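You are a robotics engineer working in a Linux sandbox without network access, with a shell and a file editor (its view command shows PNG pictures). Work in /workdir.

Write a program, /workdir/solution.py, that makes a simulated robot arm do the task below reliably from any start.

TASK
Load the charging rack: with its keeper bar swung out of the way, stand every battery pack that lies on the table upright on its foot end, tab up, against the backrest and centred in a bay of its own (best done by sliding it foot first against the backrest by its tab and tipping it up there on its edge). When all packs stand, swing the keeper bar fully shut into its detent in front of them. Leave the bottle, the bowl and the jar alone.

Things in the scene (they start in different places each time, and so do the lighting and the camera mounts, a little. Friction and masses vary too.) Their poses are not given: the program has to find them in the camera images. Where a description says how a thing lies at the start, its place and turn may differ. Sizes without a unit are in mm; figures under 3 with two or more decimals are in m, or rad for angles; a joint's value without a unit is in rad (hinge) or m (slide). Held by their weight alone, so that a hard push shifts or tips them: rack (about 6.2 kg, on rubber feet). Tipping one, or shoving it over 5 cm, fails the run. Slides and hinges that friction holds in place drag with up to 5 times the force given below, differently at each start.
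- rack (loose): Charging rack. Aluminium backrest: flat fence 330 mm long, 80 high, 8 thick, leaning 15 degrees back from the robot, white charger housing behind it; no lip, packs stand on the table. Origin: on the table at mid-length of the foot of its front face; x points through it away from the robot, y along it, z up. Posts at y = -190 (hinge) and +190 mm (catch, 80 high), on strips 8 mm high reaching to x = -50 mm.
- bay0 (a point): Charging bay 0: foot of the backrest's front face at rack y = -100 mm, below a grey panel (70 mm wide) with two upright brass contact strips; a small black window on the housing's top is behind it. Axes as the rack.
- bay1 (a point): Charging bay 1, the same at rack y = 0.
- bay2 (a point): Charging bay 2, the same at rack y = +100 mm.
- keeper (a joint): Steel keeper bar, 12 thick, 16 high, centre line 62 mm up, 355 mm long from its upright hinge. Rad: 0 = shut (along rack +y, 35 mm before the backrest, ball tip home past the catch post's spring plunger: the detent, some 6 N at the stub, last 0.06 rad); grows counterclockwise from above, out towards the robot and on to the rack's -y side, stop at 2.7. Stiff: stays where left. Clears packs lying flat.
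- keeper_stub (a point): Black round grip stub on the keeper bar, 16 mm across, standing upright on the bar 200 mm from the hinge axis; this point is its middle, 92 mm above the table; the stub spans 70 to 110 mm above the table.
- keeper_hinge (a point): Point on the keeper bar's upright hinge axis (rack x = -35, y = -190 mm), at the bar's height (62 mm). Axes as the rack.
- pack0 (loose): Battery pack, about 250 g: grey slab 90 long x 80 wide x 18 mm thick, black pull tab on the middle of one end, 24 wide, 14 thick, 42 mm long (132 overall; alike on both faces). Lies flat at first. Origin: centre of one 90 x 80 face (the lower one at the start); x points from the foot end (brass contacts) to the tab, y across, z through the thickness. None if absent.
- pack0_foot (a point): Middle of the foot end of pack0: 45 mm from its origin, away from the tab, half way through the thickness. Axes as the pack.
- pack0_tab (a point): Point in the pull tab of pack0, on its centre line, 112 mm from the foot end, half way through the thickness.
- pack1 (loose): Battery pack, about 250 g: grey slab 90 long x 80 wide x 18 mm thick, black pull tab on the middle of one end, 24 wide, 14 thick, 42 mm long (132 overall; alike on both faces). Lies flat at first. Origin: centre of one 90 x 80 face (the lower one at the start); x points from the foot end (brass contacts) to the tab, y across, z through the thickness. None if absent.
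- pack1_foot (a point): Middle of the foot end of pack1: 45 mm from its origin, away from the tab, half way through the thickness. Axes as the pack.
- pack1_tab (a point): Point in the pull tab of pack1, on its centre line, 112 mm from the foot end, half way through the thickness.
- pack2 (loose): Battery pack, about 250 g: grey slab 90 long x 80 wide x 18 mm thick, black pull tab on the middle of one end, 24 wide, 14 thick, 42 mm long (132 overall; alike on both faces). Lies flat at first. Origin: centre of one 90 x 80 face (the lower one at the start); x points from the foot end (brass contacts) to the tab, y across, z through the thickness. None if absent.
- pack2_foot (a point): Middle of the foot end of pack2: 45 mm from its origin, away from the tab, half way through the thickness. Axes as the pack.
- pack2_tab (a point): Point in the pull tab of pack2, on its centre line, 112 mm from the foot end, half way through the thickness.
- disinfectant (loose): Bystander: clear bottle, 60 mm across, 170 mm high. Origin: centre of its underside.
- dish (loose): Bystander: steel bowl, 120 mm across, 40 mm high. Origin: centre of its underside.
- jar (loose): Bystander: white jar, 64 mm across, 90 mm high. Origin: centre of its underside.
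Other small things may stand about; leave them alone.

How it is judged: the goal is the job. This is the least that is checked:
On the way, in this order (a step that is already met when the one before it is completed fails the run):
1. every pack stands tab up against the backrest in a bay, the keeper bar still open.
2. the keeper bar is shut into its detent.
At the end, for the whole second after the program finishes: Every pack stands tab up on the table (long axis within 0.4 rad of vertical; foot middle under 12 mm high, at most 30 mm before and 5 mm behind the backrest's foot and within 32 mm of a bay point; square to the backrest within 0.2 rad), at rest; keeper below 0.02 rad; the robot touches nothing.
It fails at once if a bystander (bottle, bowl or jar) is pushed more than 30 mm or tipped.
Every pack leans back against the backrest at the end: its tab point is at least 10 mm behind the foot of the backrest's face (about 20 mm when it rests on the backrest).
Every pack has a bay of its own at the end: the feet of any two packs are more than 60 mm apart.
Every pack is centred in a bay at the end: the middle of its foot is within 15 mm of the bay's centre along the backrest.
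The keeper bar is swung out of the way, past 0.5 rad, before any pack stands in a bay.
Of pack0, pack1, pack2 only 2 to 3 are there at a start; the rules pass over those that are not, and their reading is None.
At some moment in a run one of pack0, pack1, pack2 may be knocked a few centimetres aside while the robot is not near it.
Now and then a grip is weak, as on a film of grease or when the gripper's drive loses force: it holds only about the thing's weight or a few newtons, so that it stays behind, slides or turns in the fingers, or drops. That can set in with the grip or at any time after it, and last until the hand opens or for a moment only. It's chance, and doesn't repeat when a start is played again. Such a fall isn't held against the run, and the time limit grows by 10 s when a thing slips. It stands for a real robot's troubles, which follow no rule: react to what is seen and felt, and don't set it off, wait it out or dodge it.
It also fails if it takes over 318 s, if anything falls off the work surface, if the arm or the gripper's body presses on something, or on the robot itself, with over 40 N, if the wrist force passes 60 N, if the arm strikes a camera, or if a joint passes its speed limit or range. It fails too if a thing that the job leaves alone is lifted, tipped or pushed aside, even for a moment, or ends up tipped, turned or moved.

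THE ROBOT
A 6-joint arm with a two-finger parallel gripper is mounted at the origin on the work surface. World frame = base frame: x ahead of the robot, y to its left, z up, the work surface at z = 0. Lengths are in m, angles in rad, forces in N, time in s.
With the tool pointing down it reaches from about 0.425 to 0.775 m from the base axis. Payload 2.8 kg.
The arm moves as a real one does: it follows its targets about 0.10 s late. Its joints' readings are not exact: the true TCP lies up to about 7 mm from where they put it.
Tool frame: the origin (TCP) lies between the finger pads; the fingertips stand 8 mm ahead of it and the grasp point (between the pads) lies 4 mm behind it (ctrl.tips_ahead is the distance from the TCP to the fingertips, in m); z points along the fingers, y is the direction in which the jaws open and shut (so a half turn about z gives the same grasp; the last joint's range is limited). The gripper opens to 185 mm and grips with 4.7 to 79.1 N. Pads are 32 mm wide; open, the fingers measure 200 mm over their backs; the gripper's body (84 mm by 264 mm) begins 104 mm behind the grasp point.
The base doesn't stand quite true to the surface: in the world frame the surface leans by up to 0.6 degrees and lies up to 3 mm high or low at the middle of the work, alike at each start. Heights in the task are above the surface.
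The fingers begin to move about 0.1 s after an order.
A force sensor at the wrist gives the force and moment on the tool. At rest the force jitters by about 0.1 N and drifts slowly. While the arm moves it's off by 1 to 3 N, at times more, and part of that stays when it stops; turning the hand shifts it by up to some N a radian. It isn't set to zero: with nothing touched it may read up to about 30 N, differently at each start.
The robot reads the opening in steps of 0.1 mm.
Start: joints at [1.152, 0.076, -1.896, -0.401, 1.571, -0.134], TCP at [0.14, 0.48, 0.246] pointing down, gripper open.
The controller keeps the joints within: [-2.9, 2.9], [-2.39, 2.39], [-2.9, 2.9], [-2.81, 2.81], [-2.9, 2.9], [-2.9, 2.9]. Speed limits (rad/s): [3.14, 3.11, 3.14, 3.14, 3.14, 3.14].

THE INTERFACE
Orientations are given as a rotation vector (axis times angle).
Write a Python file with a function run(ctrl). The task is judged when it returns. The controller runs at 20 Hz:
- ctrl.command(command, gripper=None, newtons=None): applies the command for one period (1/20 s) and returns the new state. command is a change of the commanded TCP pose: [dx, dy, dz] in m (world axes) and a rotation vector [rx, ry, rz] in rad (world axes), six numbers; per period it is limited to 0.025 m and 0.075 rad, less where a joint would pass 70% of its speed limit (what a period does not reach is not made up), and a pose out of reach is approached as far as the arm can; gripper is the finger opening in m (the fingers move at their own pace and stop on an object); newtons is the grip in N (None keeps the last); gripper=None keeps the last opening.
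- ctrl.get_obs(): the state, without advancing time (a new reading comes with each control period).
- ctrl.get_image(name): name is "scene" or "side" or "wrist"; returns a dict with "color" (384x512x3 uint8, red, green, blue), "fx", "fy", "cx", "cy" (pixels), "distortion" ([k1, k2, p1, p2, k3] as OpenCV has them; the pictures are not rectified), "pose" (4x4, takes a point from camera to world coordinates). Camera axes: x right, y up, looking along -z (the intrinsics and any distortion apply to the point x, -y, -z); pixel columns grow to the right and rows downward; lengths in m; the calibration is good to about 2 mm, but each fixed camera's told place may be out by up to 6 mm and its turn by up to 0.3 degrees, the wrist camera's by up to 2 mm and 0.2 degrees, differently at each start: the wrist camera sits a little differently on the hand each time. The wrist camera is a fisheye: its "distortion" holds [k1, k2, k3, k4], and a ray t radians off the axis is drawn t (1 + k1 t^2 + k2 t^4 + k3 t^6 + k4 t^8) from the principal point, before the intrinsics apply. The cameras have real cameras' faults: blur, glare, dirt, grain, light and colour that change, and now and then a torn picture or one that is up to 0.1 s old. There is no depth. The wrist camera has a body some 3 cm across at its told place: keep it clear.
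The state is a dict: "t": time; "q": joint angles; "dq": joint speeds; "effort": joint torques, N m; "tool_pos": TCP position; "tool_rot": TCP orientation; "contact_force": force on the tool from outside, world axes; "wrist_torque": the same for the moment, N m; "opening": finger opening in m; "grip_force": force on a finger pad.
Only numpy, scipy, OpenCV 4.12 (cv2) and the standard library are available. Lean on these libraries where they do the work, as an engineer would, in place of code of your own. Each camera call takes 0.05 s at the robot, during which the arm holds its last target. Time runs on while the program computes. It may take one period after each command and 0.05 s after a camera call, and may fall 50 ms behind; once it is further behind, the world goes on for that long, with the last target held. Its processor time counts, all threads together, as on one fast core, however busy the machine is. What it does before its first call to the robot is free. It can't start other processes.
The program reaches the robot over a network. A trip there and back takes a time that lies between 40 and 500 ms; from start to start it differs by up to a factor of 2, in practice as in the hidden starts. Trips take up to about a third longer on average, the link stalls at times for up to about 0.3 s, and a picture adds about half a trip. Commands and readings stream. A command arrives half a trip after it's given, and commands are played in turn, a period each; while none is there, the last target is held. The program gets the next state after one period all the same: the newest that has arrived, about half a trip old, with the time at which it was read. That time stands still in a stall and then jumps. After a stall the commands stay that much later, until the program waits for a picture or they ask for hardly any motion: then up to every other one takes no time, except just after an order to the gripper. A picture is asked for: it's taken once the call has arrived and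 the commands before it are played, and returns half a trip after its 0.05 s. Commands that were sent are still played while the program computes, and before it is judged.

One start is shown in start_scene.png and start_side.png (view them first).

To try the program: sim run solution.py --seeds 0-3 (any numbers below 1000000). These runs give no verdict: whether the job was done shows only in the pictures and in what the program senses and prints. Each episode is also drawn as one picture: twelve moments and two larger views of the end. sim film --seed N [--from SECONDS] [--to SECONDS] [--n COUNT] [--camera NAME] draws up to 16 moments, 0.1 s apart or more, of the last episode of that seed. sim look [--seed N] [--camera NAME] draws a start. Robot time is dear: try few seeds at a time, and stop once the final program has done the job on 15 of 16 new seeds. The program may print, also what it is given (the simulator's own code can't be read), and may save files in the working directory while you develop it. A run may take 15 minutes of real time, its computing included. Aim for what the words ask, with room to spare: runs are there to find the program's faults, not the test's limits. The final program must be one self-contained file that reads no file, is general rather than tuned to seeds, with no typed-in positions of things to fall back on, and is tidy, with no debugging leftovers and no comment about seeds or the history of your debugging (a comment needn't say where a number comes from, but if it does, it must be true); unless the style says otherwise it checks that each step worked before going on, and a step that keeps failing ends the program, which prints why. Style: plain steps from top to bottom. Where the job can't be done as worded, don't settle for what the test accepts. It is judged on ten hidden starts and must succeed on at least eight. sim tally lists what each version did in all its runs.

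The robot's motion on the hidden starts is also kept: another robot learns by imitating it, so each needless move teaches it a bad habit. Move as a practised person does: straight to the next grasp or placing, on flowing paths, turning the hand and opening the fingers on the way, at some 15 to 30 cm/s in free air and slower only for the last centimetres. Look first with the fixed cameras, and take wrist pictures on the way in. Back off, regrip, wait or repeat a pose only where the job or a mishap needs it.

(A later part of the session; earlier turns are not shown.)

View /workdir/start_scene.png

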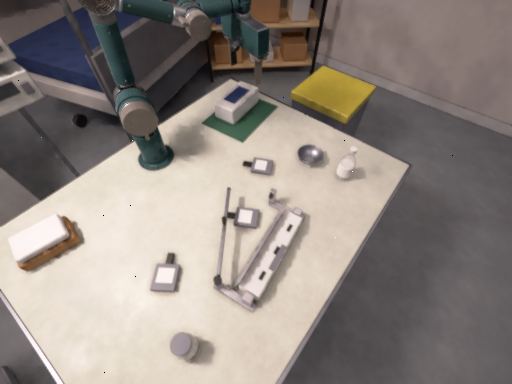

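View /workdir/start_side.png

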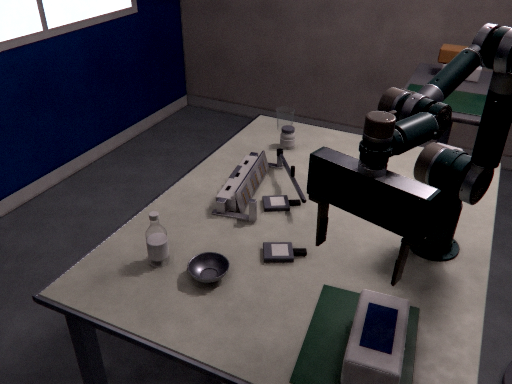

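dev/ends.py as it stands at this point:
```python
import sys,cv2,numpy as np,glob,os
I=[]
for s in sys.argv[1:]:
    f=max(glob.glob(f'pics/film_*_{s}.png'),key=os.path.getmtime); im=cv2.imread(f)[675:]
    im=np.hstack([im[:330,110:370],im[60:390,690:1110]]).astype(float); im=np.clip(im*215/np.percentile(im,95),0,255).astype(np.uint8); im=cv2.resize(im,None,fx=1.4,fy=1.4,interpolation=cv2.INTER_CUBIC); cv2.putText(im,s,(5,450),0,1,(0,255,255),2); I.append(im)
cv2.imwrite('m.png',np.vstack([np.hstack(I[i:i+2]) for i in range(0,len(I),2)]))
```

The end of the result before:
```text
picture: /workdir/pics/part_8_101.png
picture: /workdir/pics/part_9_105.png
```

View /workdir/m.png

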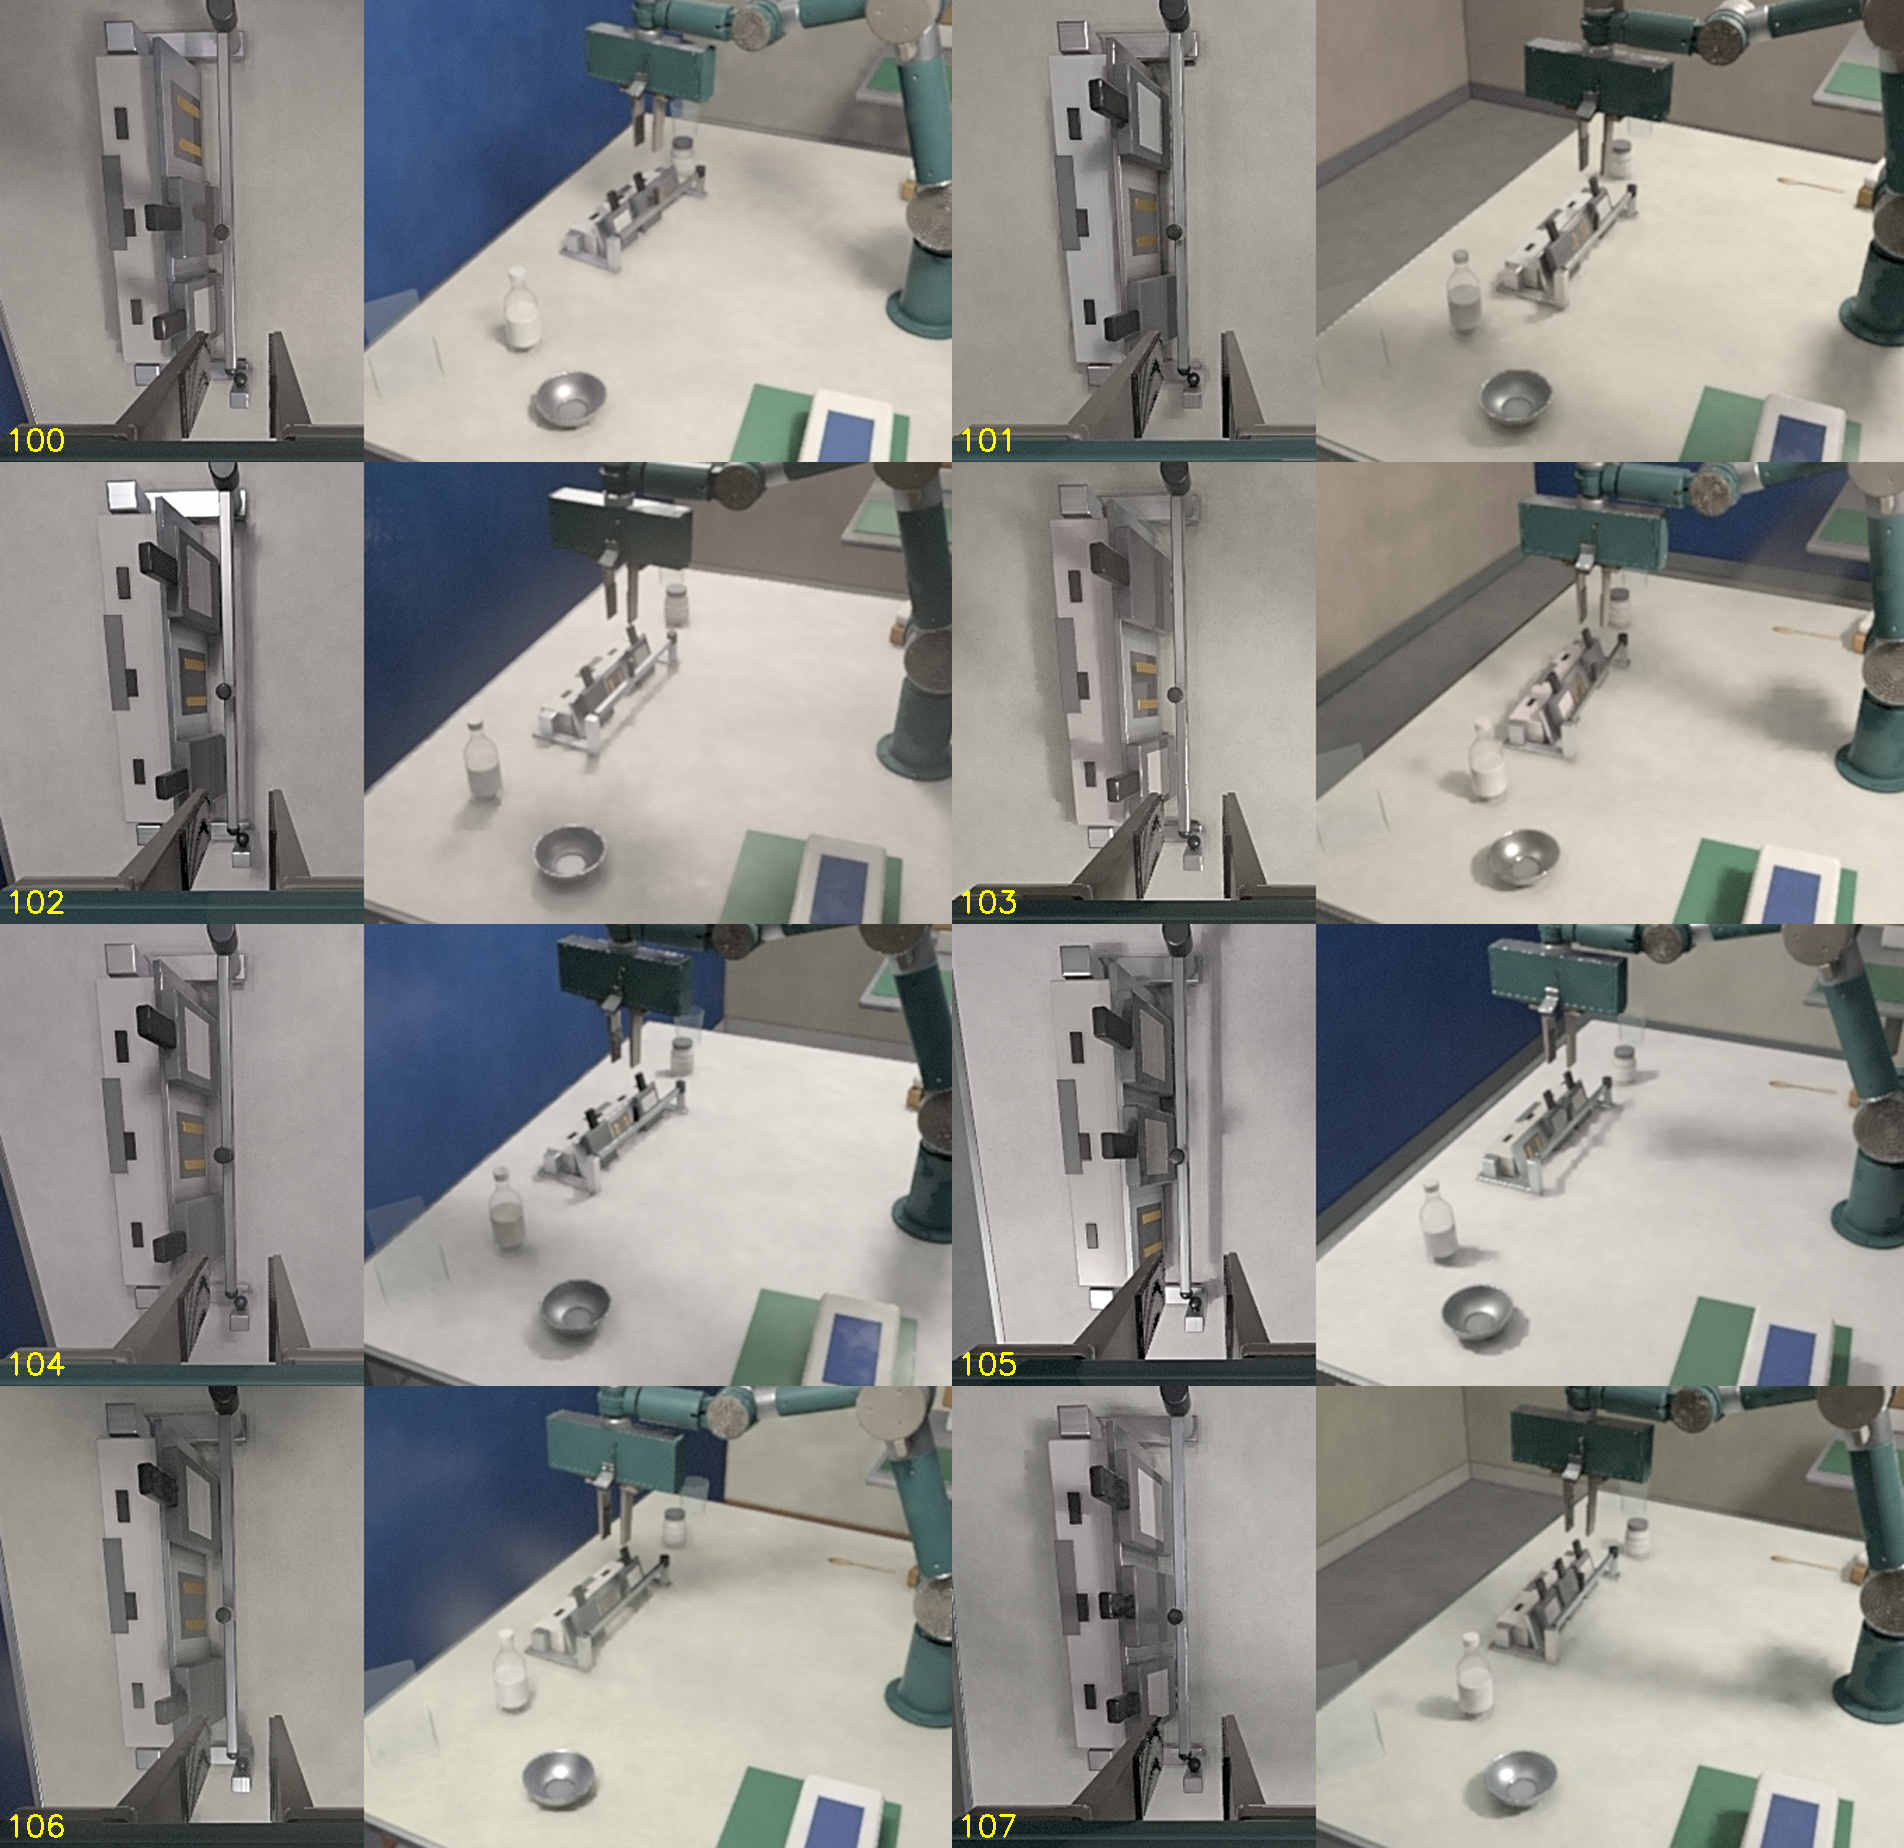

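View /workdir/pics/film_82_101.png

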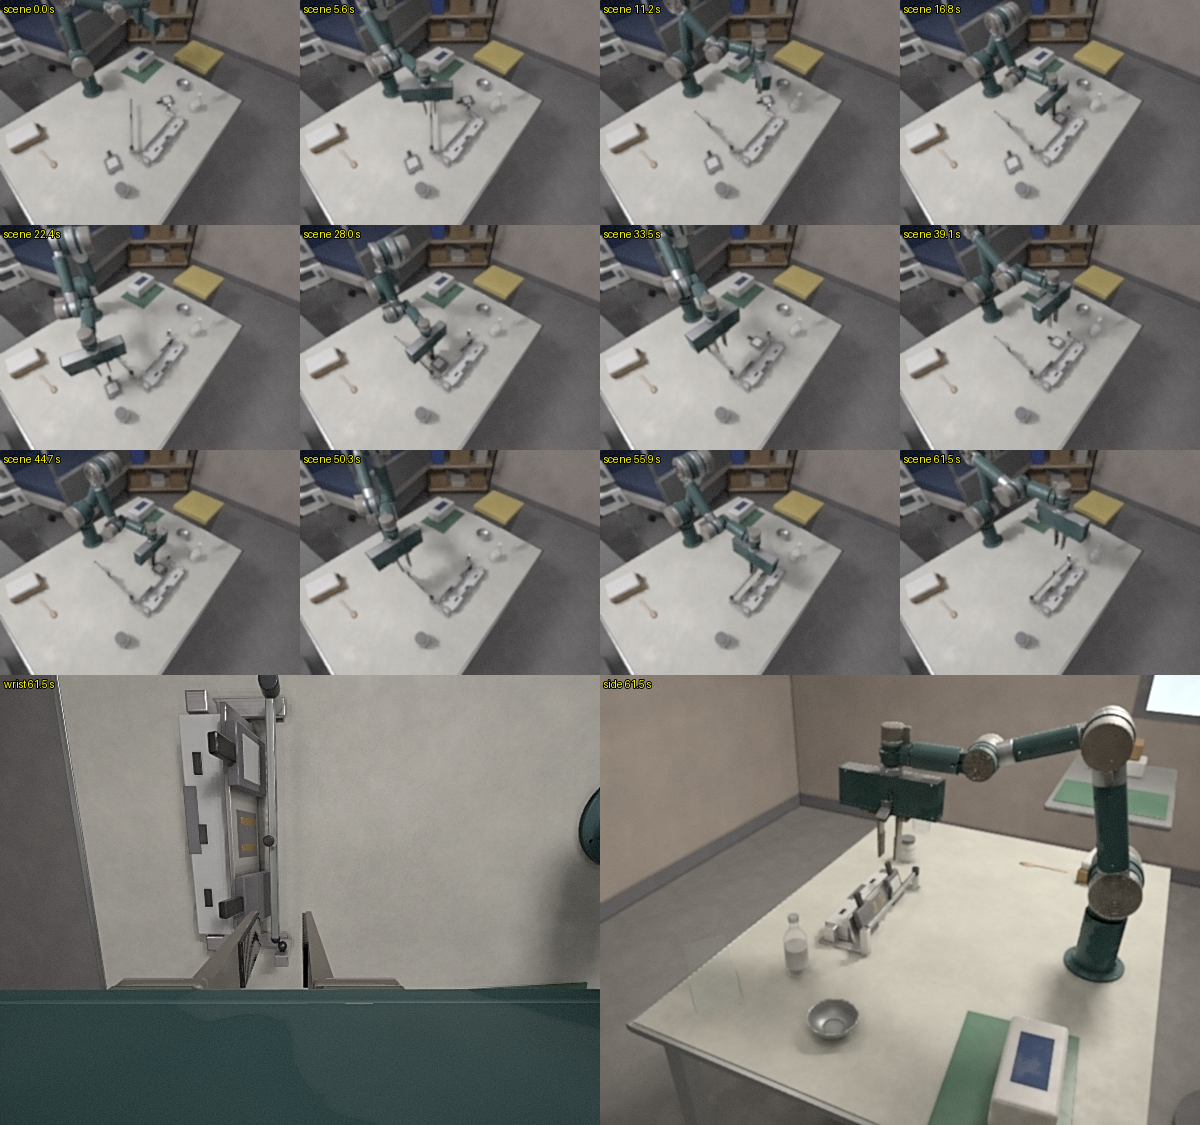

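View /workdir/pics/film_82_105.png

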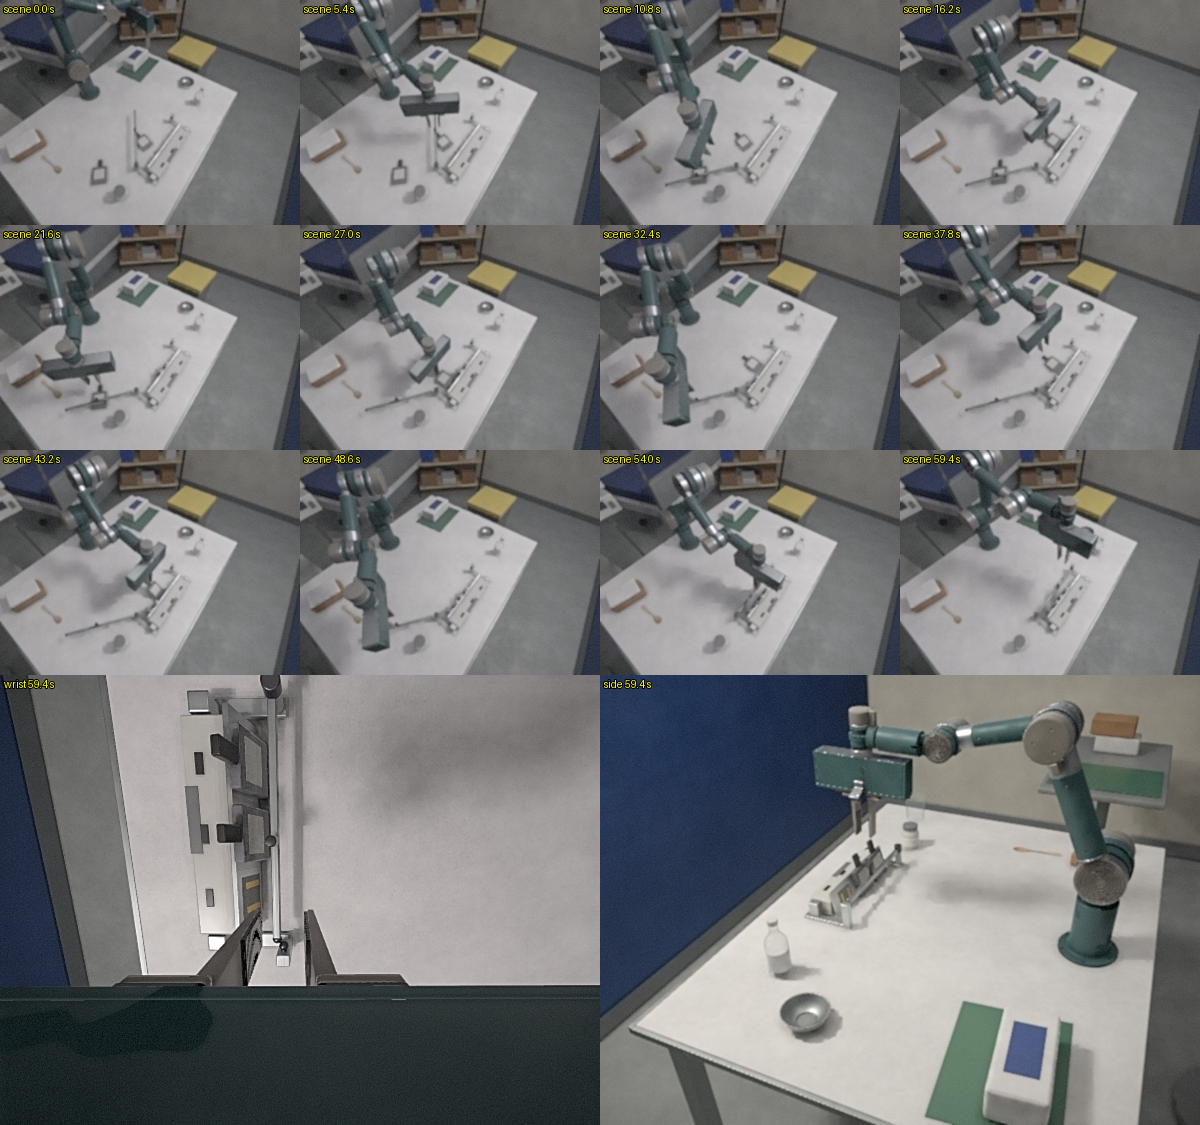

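```bash
cd /workdir && sim film --seed 101 --from 27.5 --to 33.5 --n 16 --camera wrist; sim film --seed 105 --from 27 --to 33 --n 16 --camera wrist; sim film --seed 103 --from 14 --to 44 --n 16 --camera wrist; python3 -c "
import cv2,numpy as np
a=[cv2.imread(f'pics/part_{n}.png') for n in ('10_101','11_105')]; cv2.imwrite('m.png',np.vstack(a))"
```

View /workdir/m.png

View /workdir/pics/part_12_103.png

```text
picture: /workdir/pics/part_10_101.png
picture: /workdir/pics/part_11_105.png
picture: /workdir/pics/part_12_103.png
```

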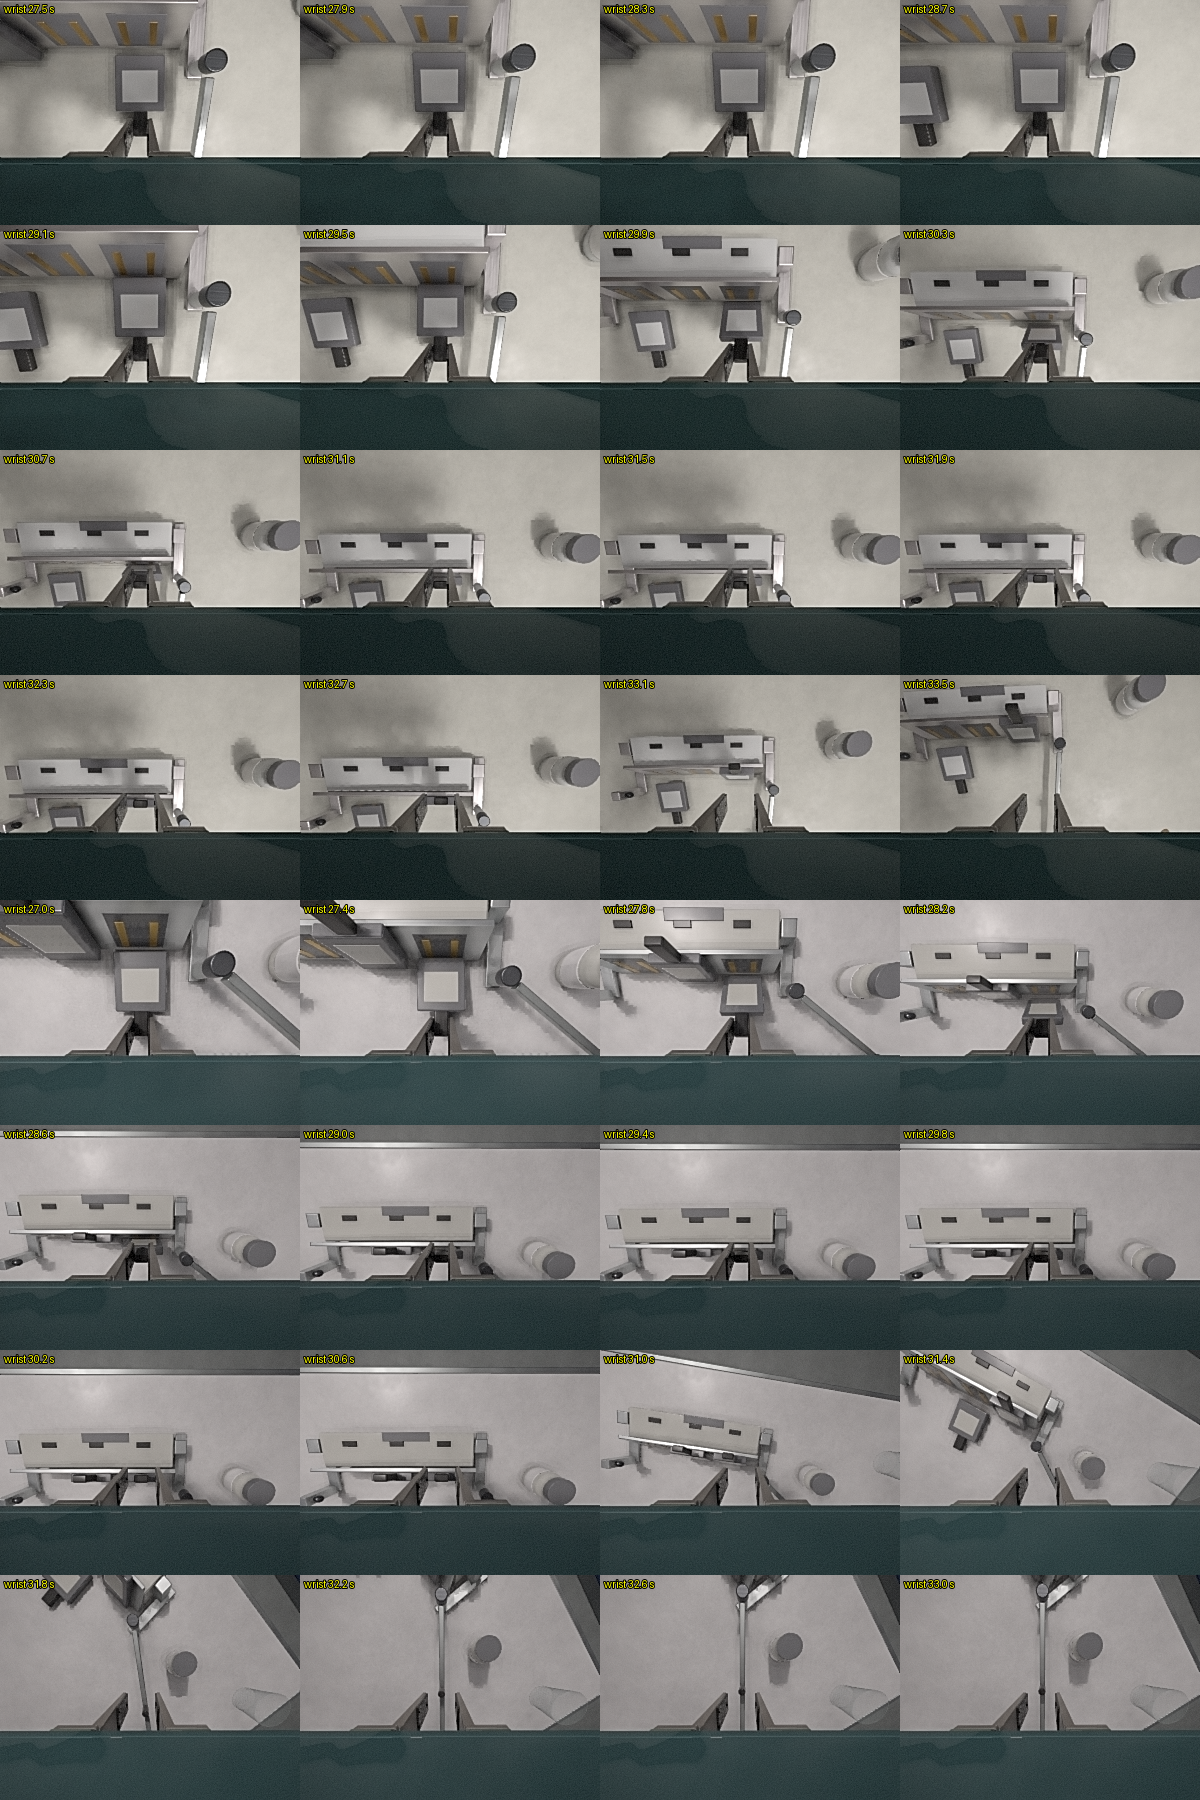

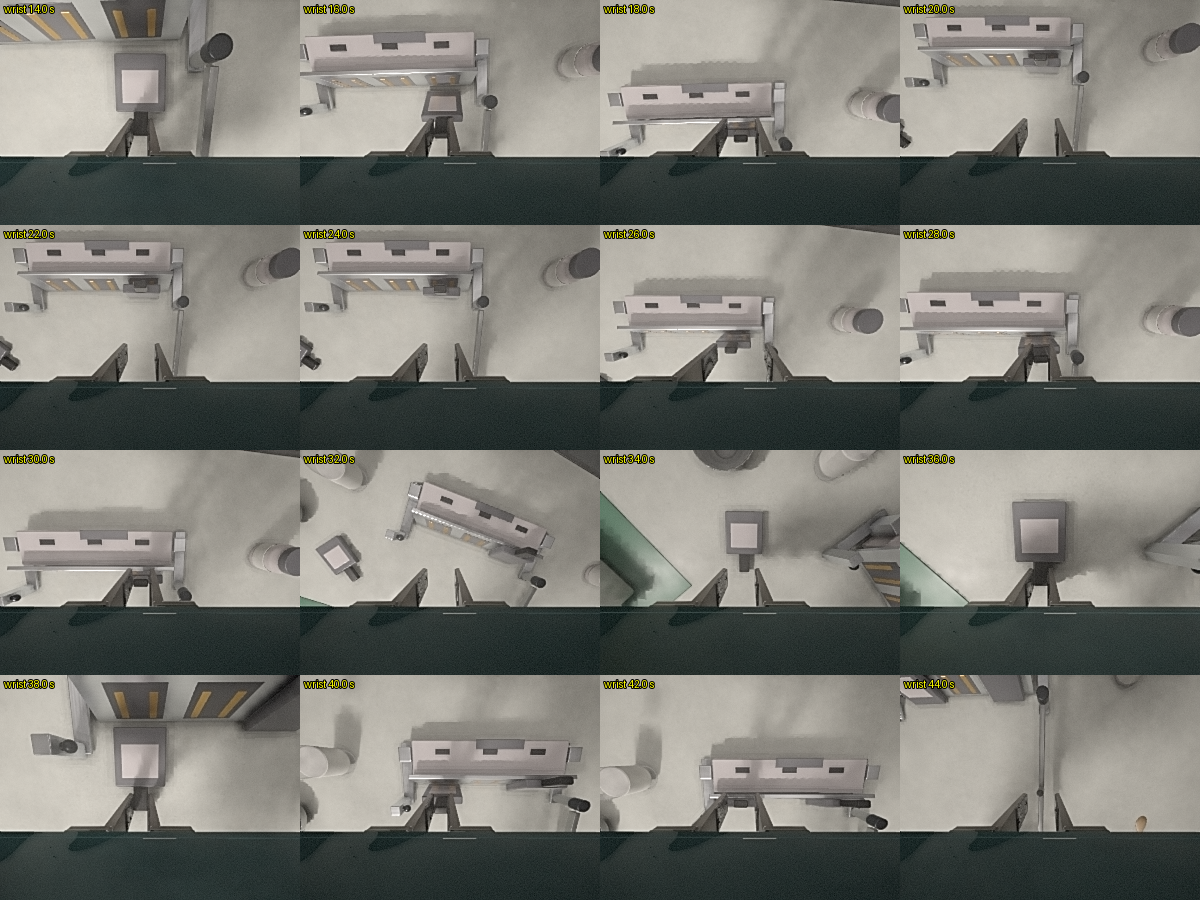

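```bash
cd /workdir && sim film --seed 103 --from 15.0 --to 18.0 --n 16 --camera wrist
```

View /workdir/pics/part_13_103.png

```text
picture: /workdir/pics/part_13_103.png
```

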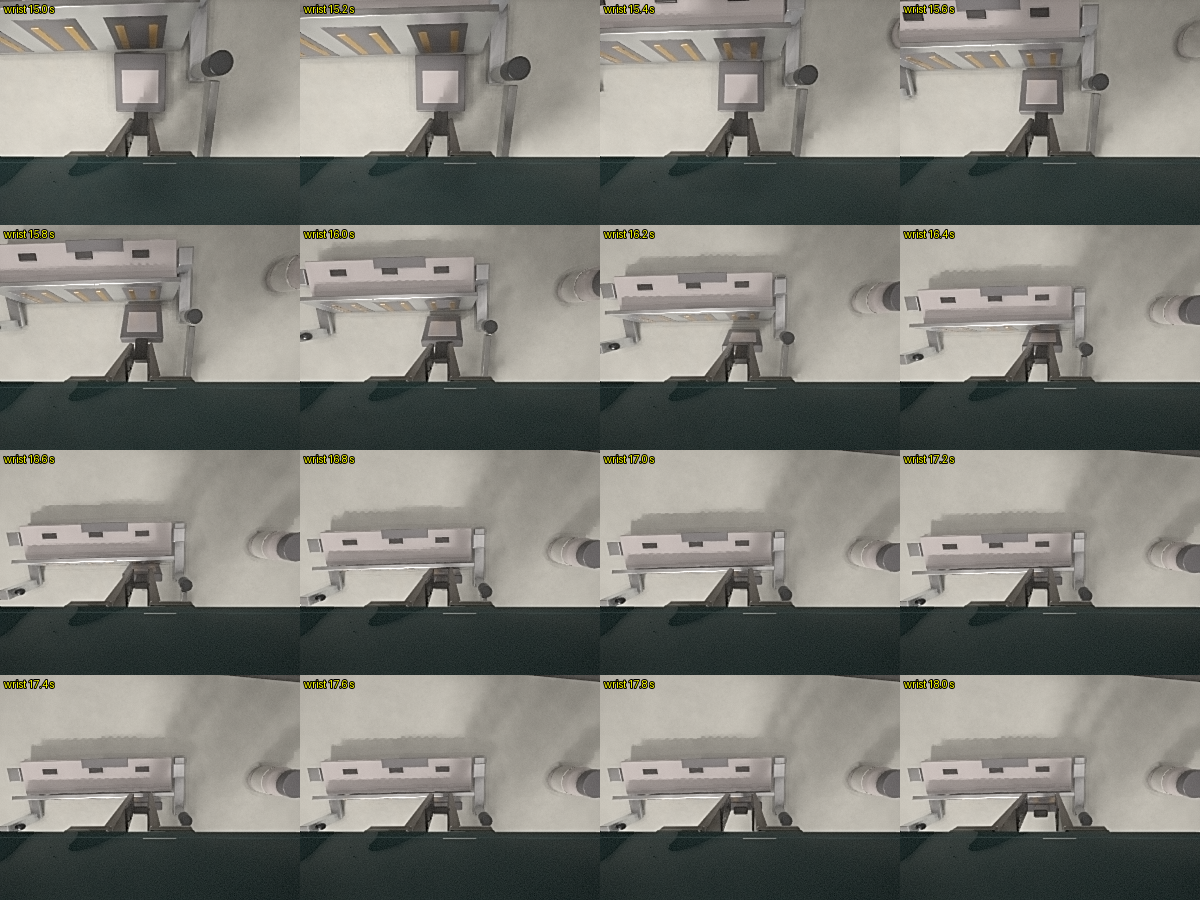

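```bash
cd /workdir && sim run solution.py --seeds 108-115 | grep -v drawn; python3 dev/ends.py 108 109 110 111 112 113 114 115; sim tally | tail -3
```

View /workdir/m.png

```text
seed 108: ran (41.43 s, 2.88 s of it while the program computed)
  peaks (forces smoothed over 0.04 s; joint_speed as a share of its limit): {'wrist_N': 25.69, 'joint_speed': 0.49}
  printed:
    Done: 2 packs stand in the rack and the keeper is shut.
seed 109: ran (57.97 s, 2.78 s of it while the program computed)
  peaks (forces smoothed over 0.04 s; joint_speed as a share of its limit): {'wrist_N': 27.18, 'joint_speed': 0.51}
  printed:
    Done: 3 packs stand in the rack and the keeper is shut.
seed 110: ran (45.7 s, 2.56 s of it while the program computed)
  peaks (forces smoothed over 0.04 s; joint_speed as a share of its limit): {'wrist_N': 27.57, 'joint_speed': 0.51}
  printed:
    Done: 2 packs stand in the rack and the keeper is shut.
seed 111: ran (70.73 s, 5.24 s of it while the program computed)
  peaks (forces smoothed over 0.04 s; joint_speed as a share of its limit): {'wrist_N': 24.12, 'joint_speed': 0.49}
  printed:
    Done: 3 packs stand in the rack and the keeper is shut.
seed 112: ran (69.2 s, 2.86 s of it while the program computed)
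  peaks (forces smoothed over 0.04 s; joint_speed as a share of its limit): {'wrist_N': 25.0, 'joint_speed': 0.51}
  printed:
    The pack in bay 1 stands badly; reseating it.
    Done: 3 packs stand in the rack and the keeper is shut.
seed 113: ran (46.35 s, 2.62 s of it while the program computed)
  peaks (forces smoothed over 0.04 s; joint_speed as a share of its limit): {'wrist_N': 24.64, 'joint_speed': 0.48}
  printed:
    Done: 2 packs stand in the rack and the keeper is shut.
seed 114: ran (42.85 s, 1.89 s of it while the program computed)
  peaks (forces smoothed over 0.04 s; joint_speed as a share of its limit): {'wrist_N': 24.39, 'joint_speed': 0.51}
  printed:
    Done: 2 packs stand in the rack and the keeper is shut.
seed 115: ran (72.02 s, 3.67 s of it while the program computed)
  peaks (forces smoothed over 0.04 s; joint_speed as a share of its limit): {'wrist_N': 27.44, 'joint_speed': 0.5}
  printed:
    Done: 3 packs stand in the rack and the keeper is shut.
8 run
version 15, dev/traced.py: 7 runs, on seeds 36-38,41-44; peak wrist force 27 N, highest fall 0 mm, largest shift of a thing to be left alone 0 mm
version 16, dev/traced.py: 3 runs, on seeds 1-2,44; peak wrist force 26 N, highest fall 21 mm, largest shift of a thing to be left alone 0 mm
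version 17, solution.py as it stands: 16 runs, on seeds 100-115; peak wrist force 28 N, highest fall 20 mm, largest shift of a thing to be left alone 0 mm
```

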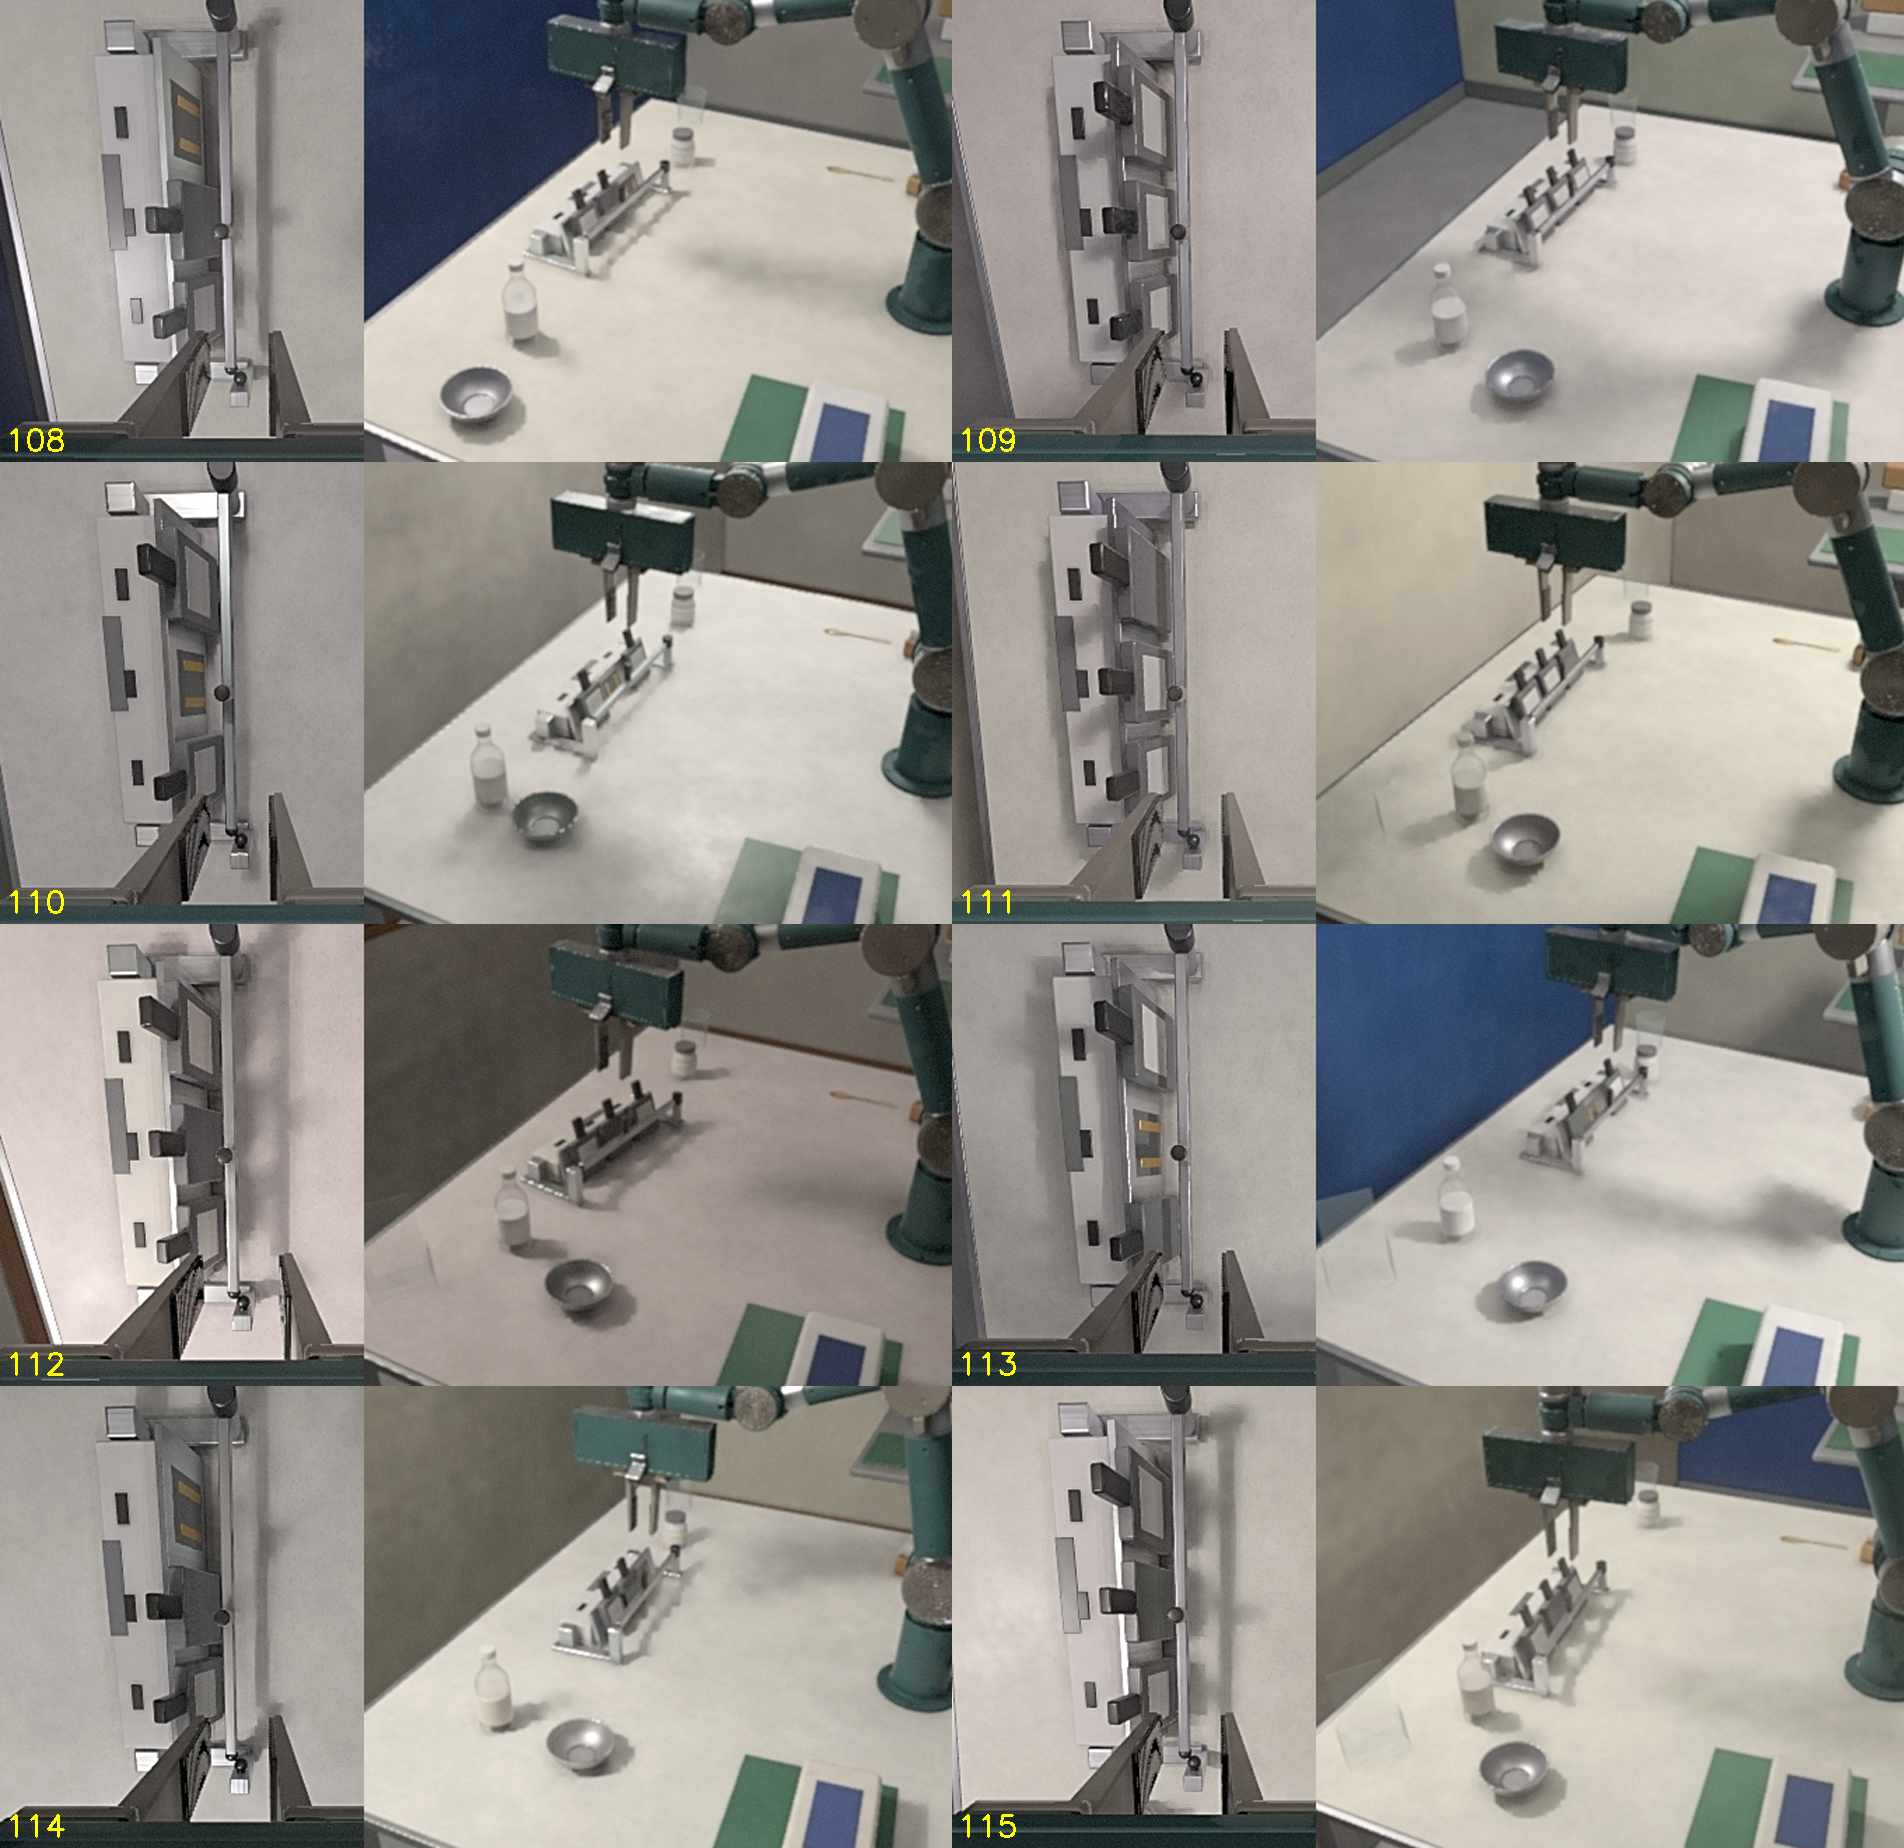

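```bash
cd /workdir && python3 - <<'E'
import cv2,numpy as np,glob,os
F=lambda s:cv2.imread(max(glob.glob(f'pics/film_*_{s}.png'),key=os.path.getmtime))
I=[]
for s in range(100,116):
    im=F(s); p=np.hstack([im[40:225,:250],im[490:675,900:1150]]); cv2.putText(p,str(s),(3,178),0,.6,(0,255,255),2); I.append(p)
cv2.imwrite('m1.png',np.vstack([np.hstack(I[i:i+4]) for i in range(0,16,4)]))
cv2.imwrite('m.png',np.vstack([F(s)[:675] for s in (111,112,115)]))
E
```

View /workdir/m1.png

View /workdir/m.png

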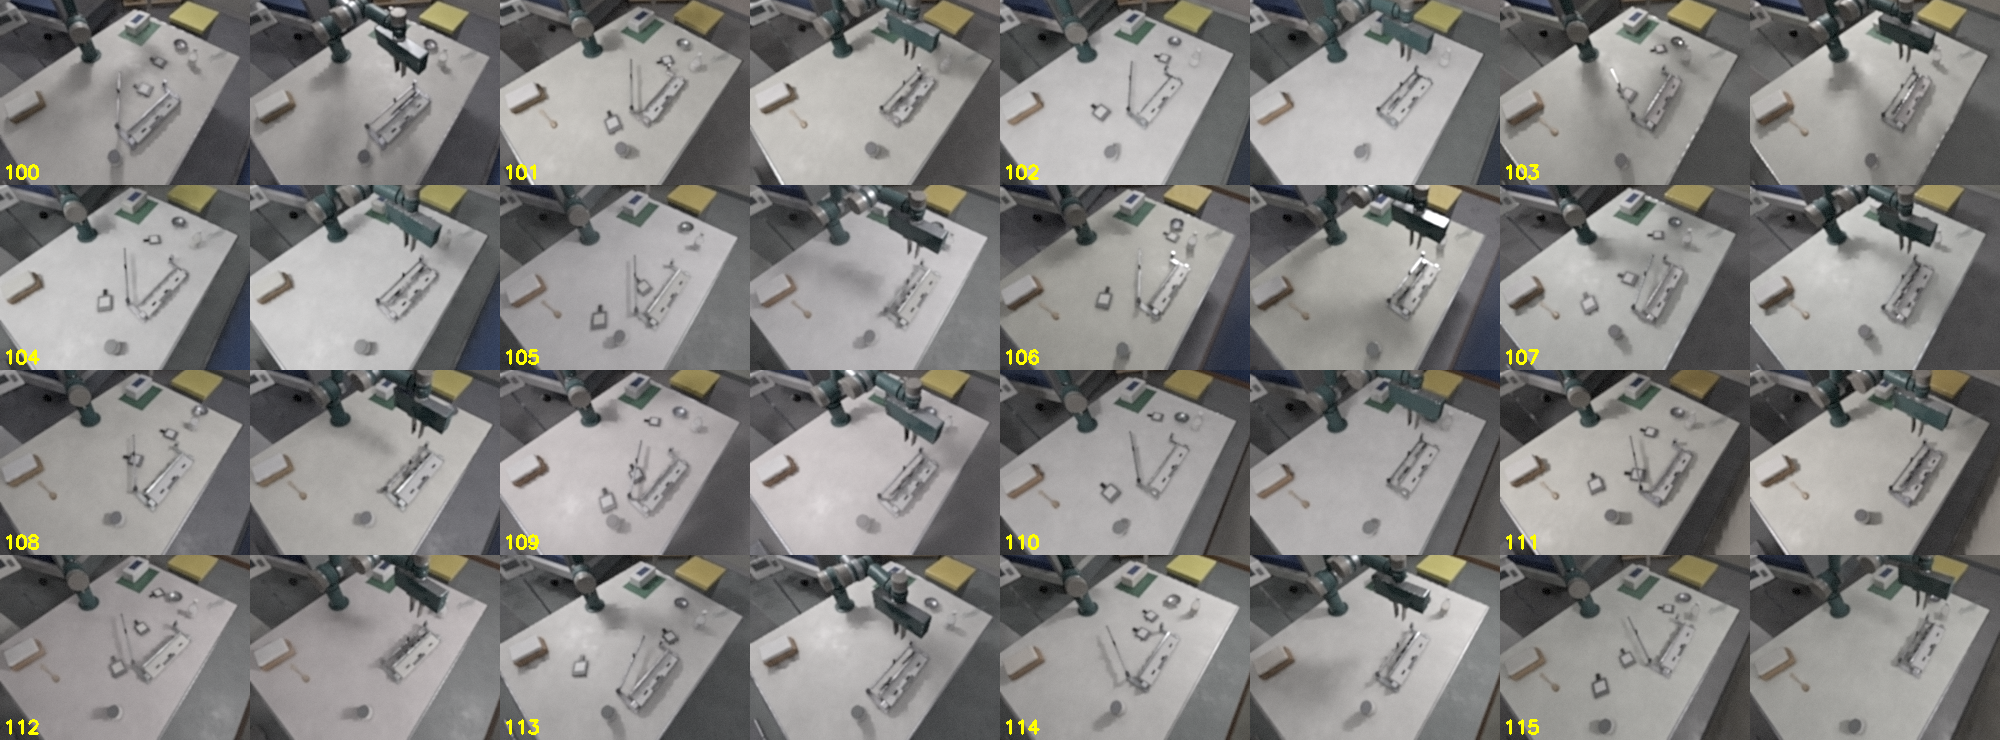

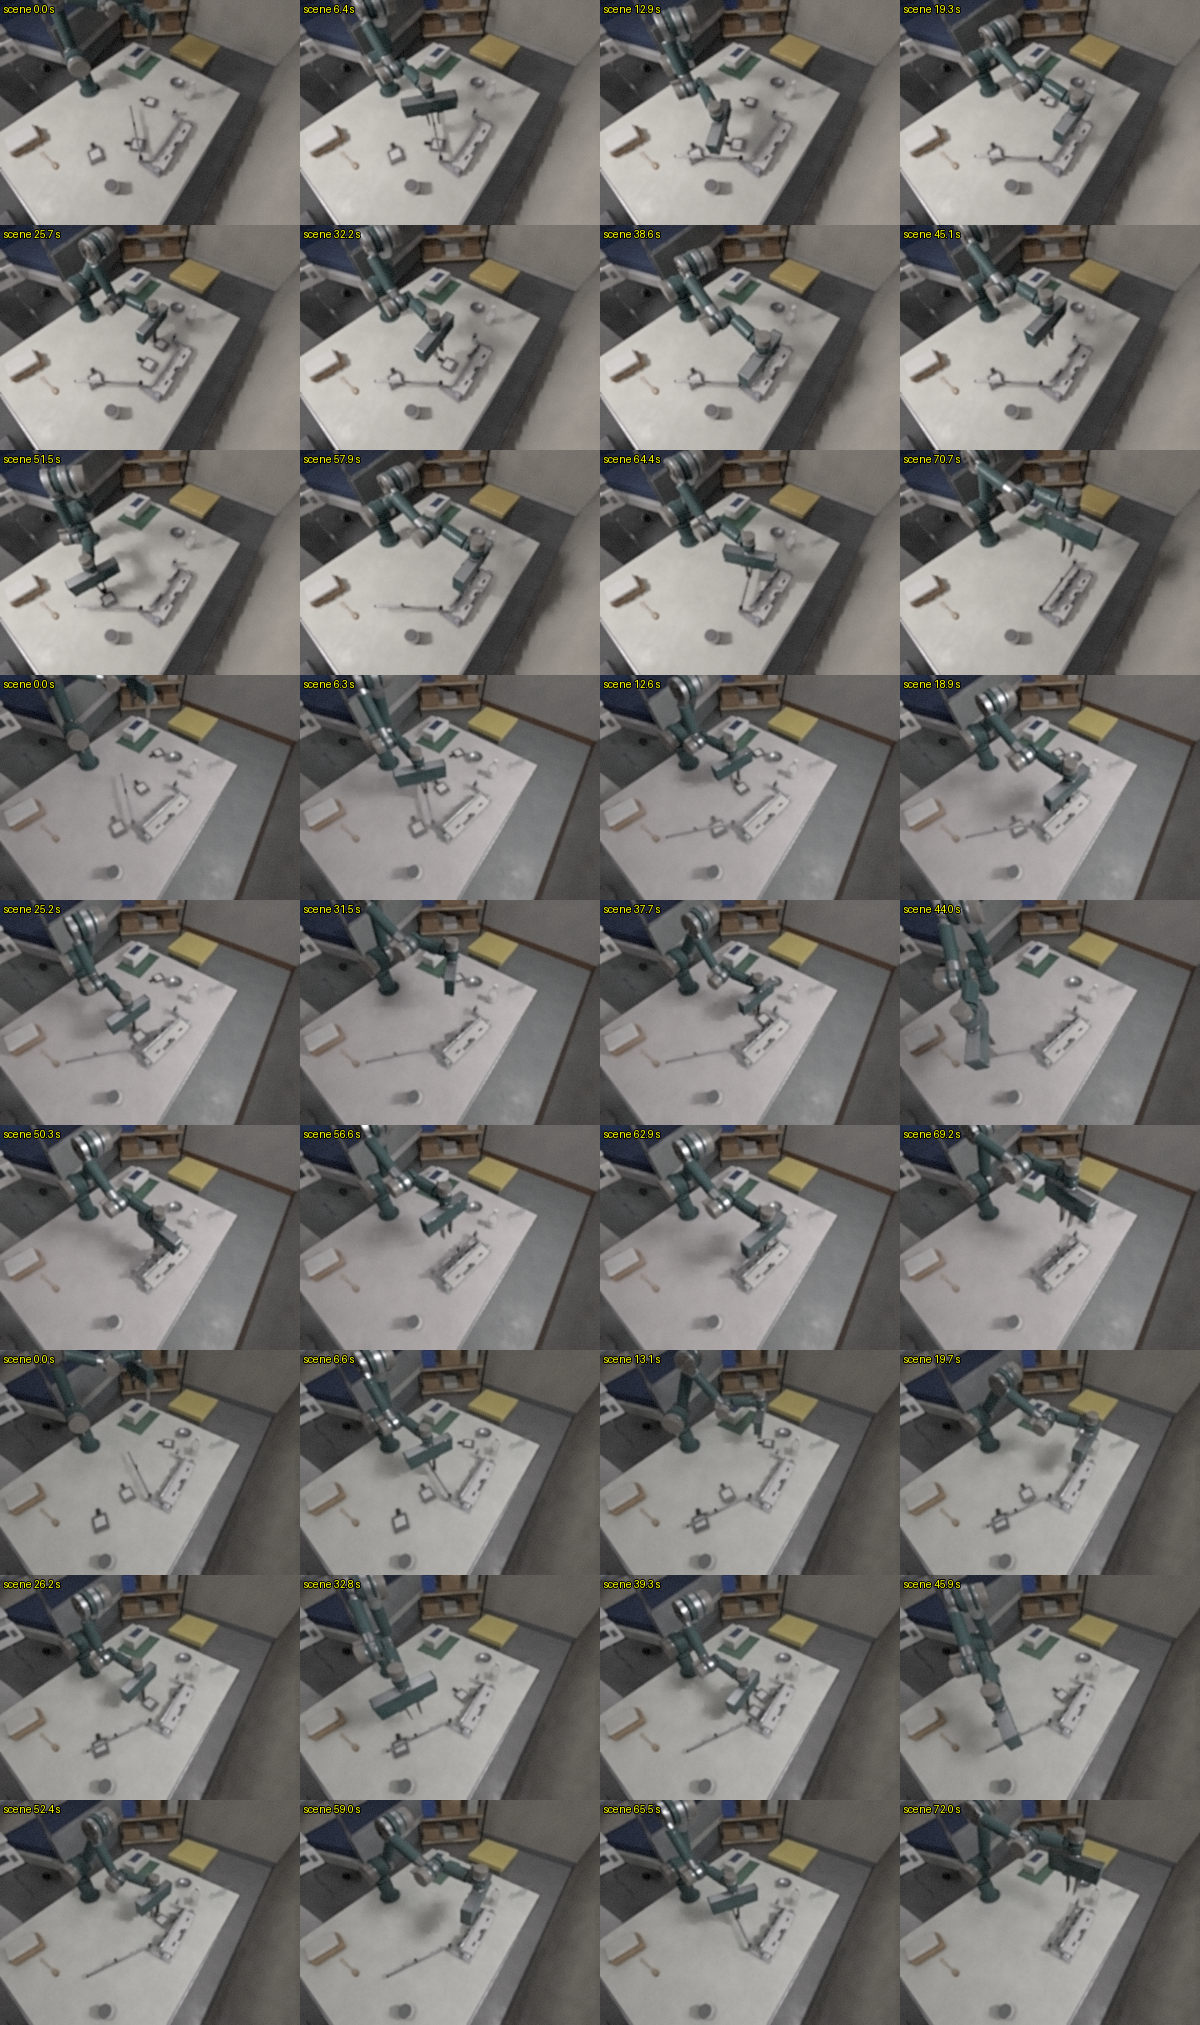

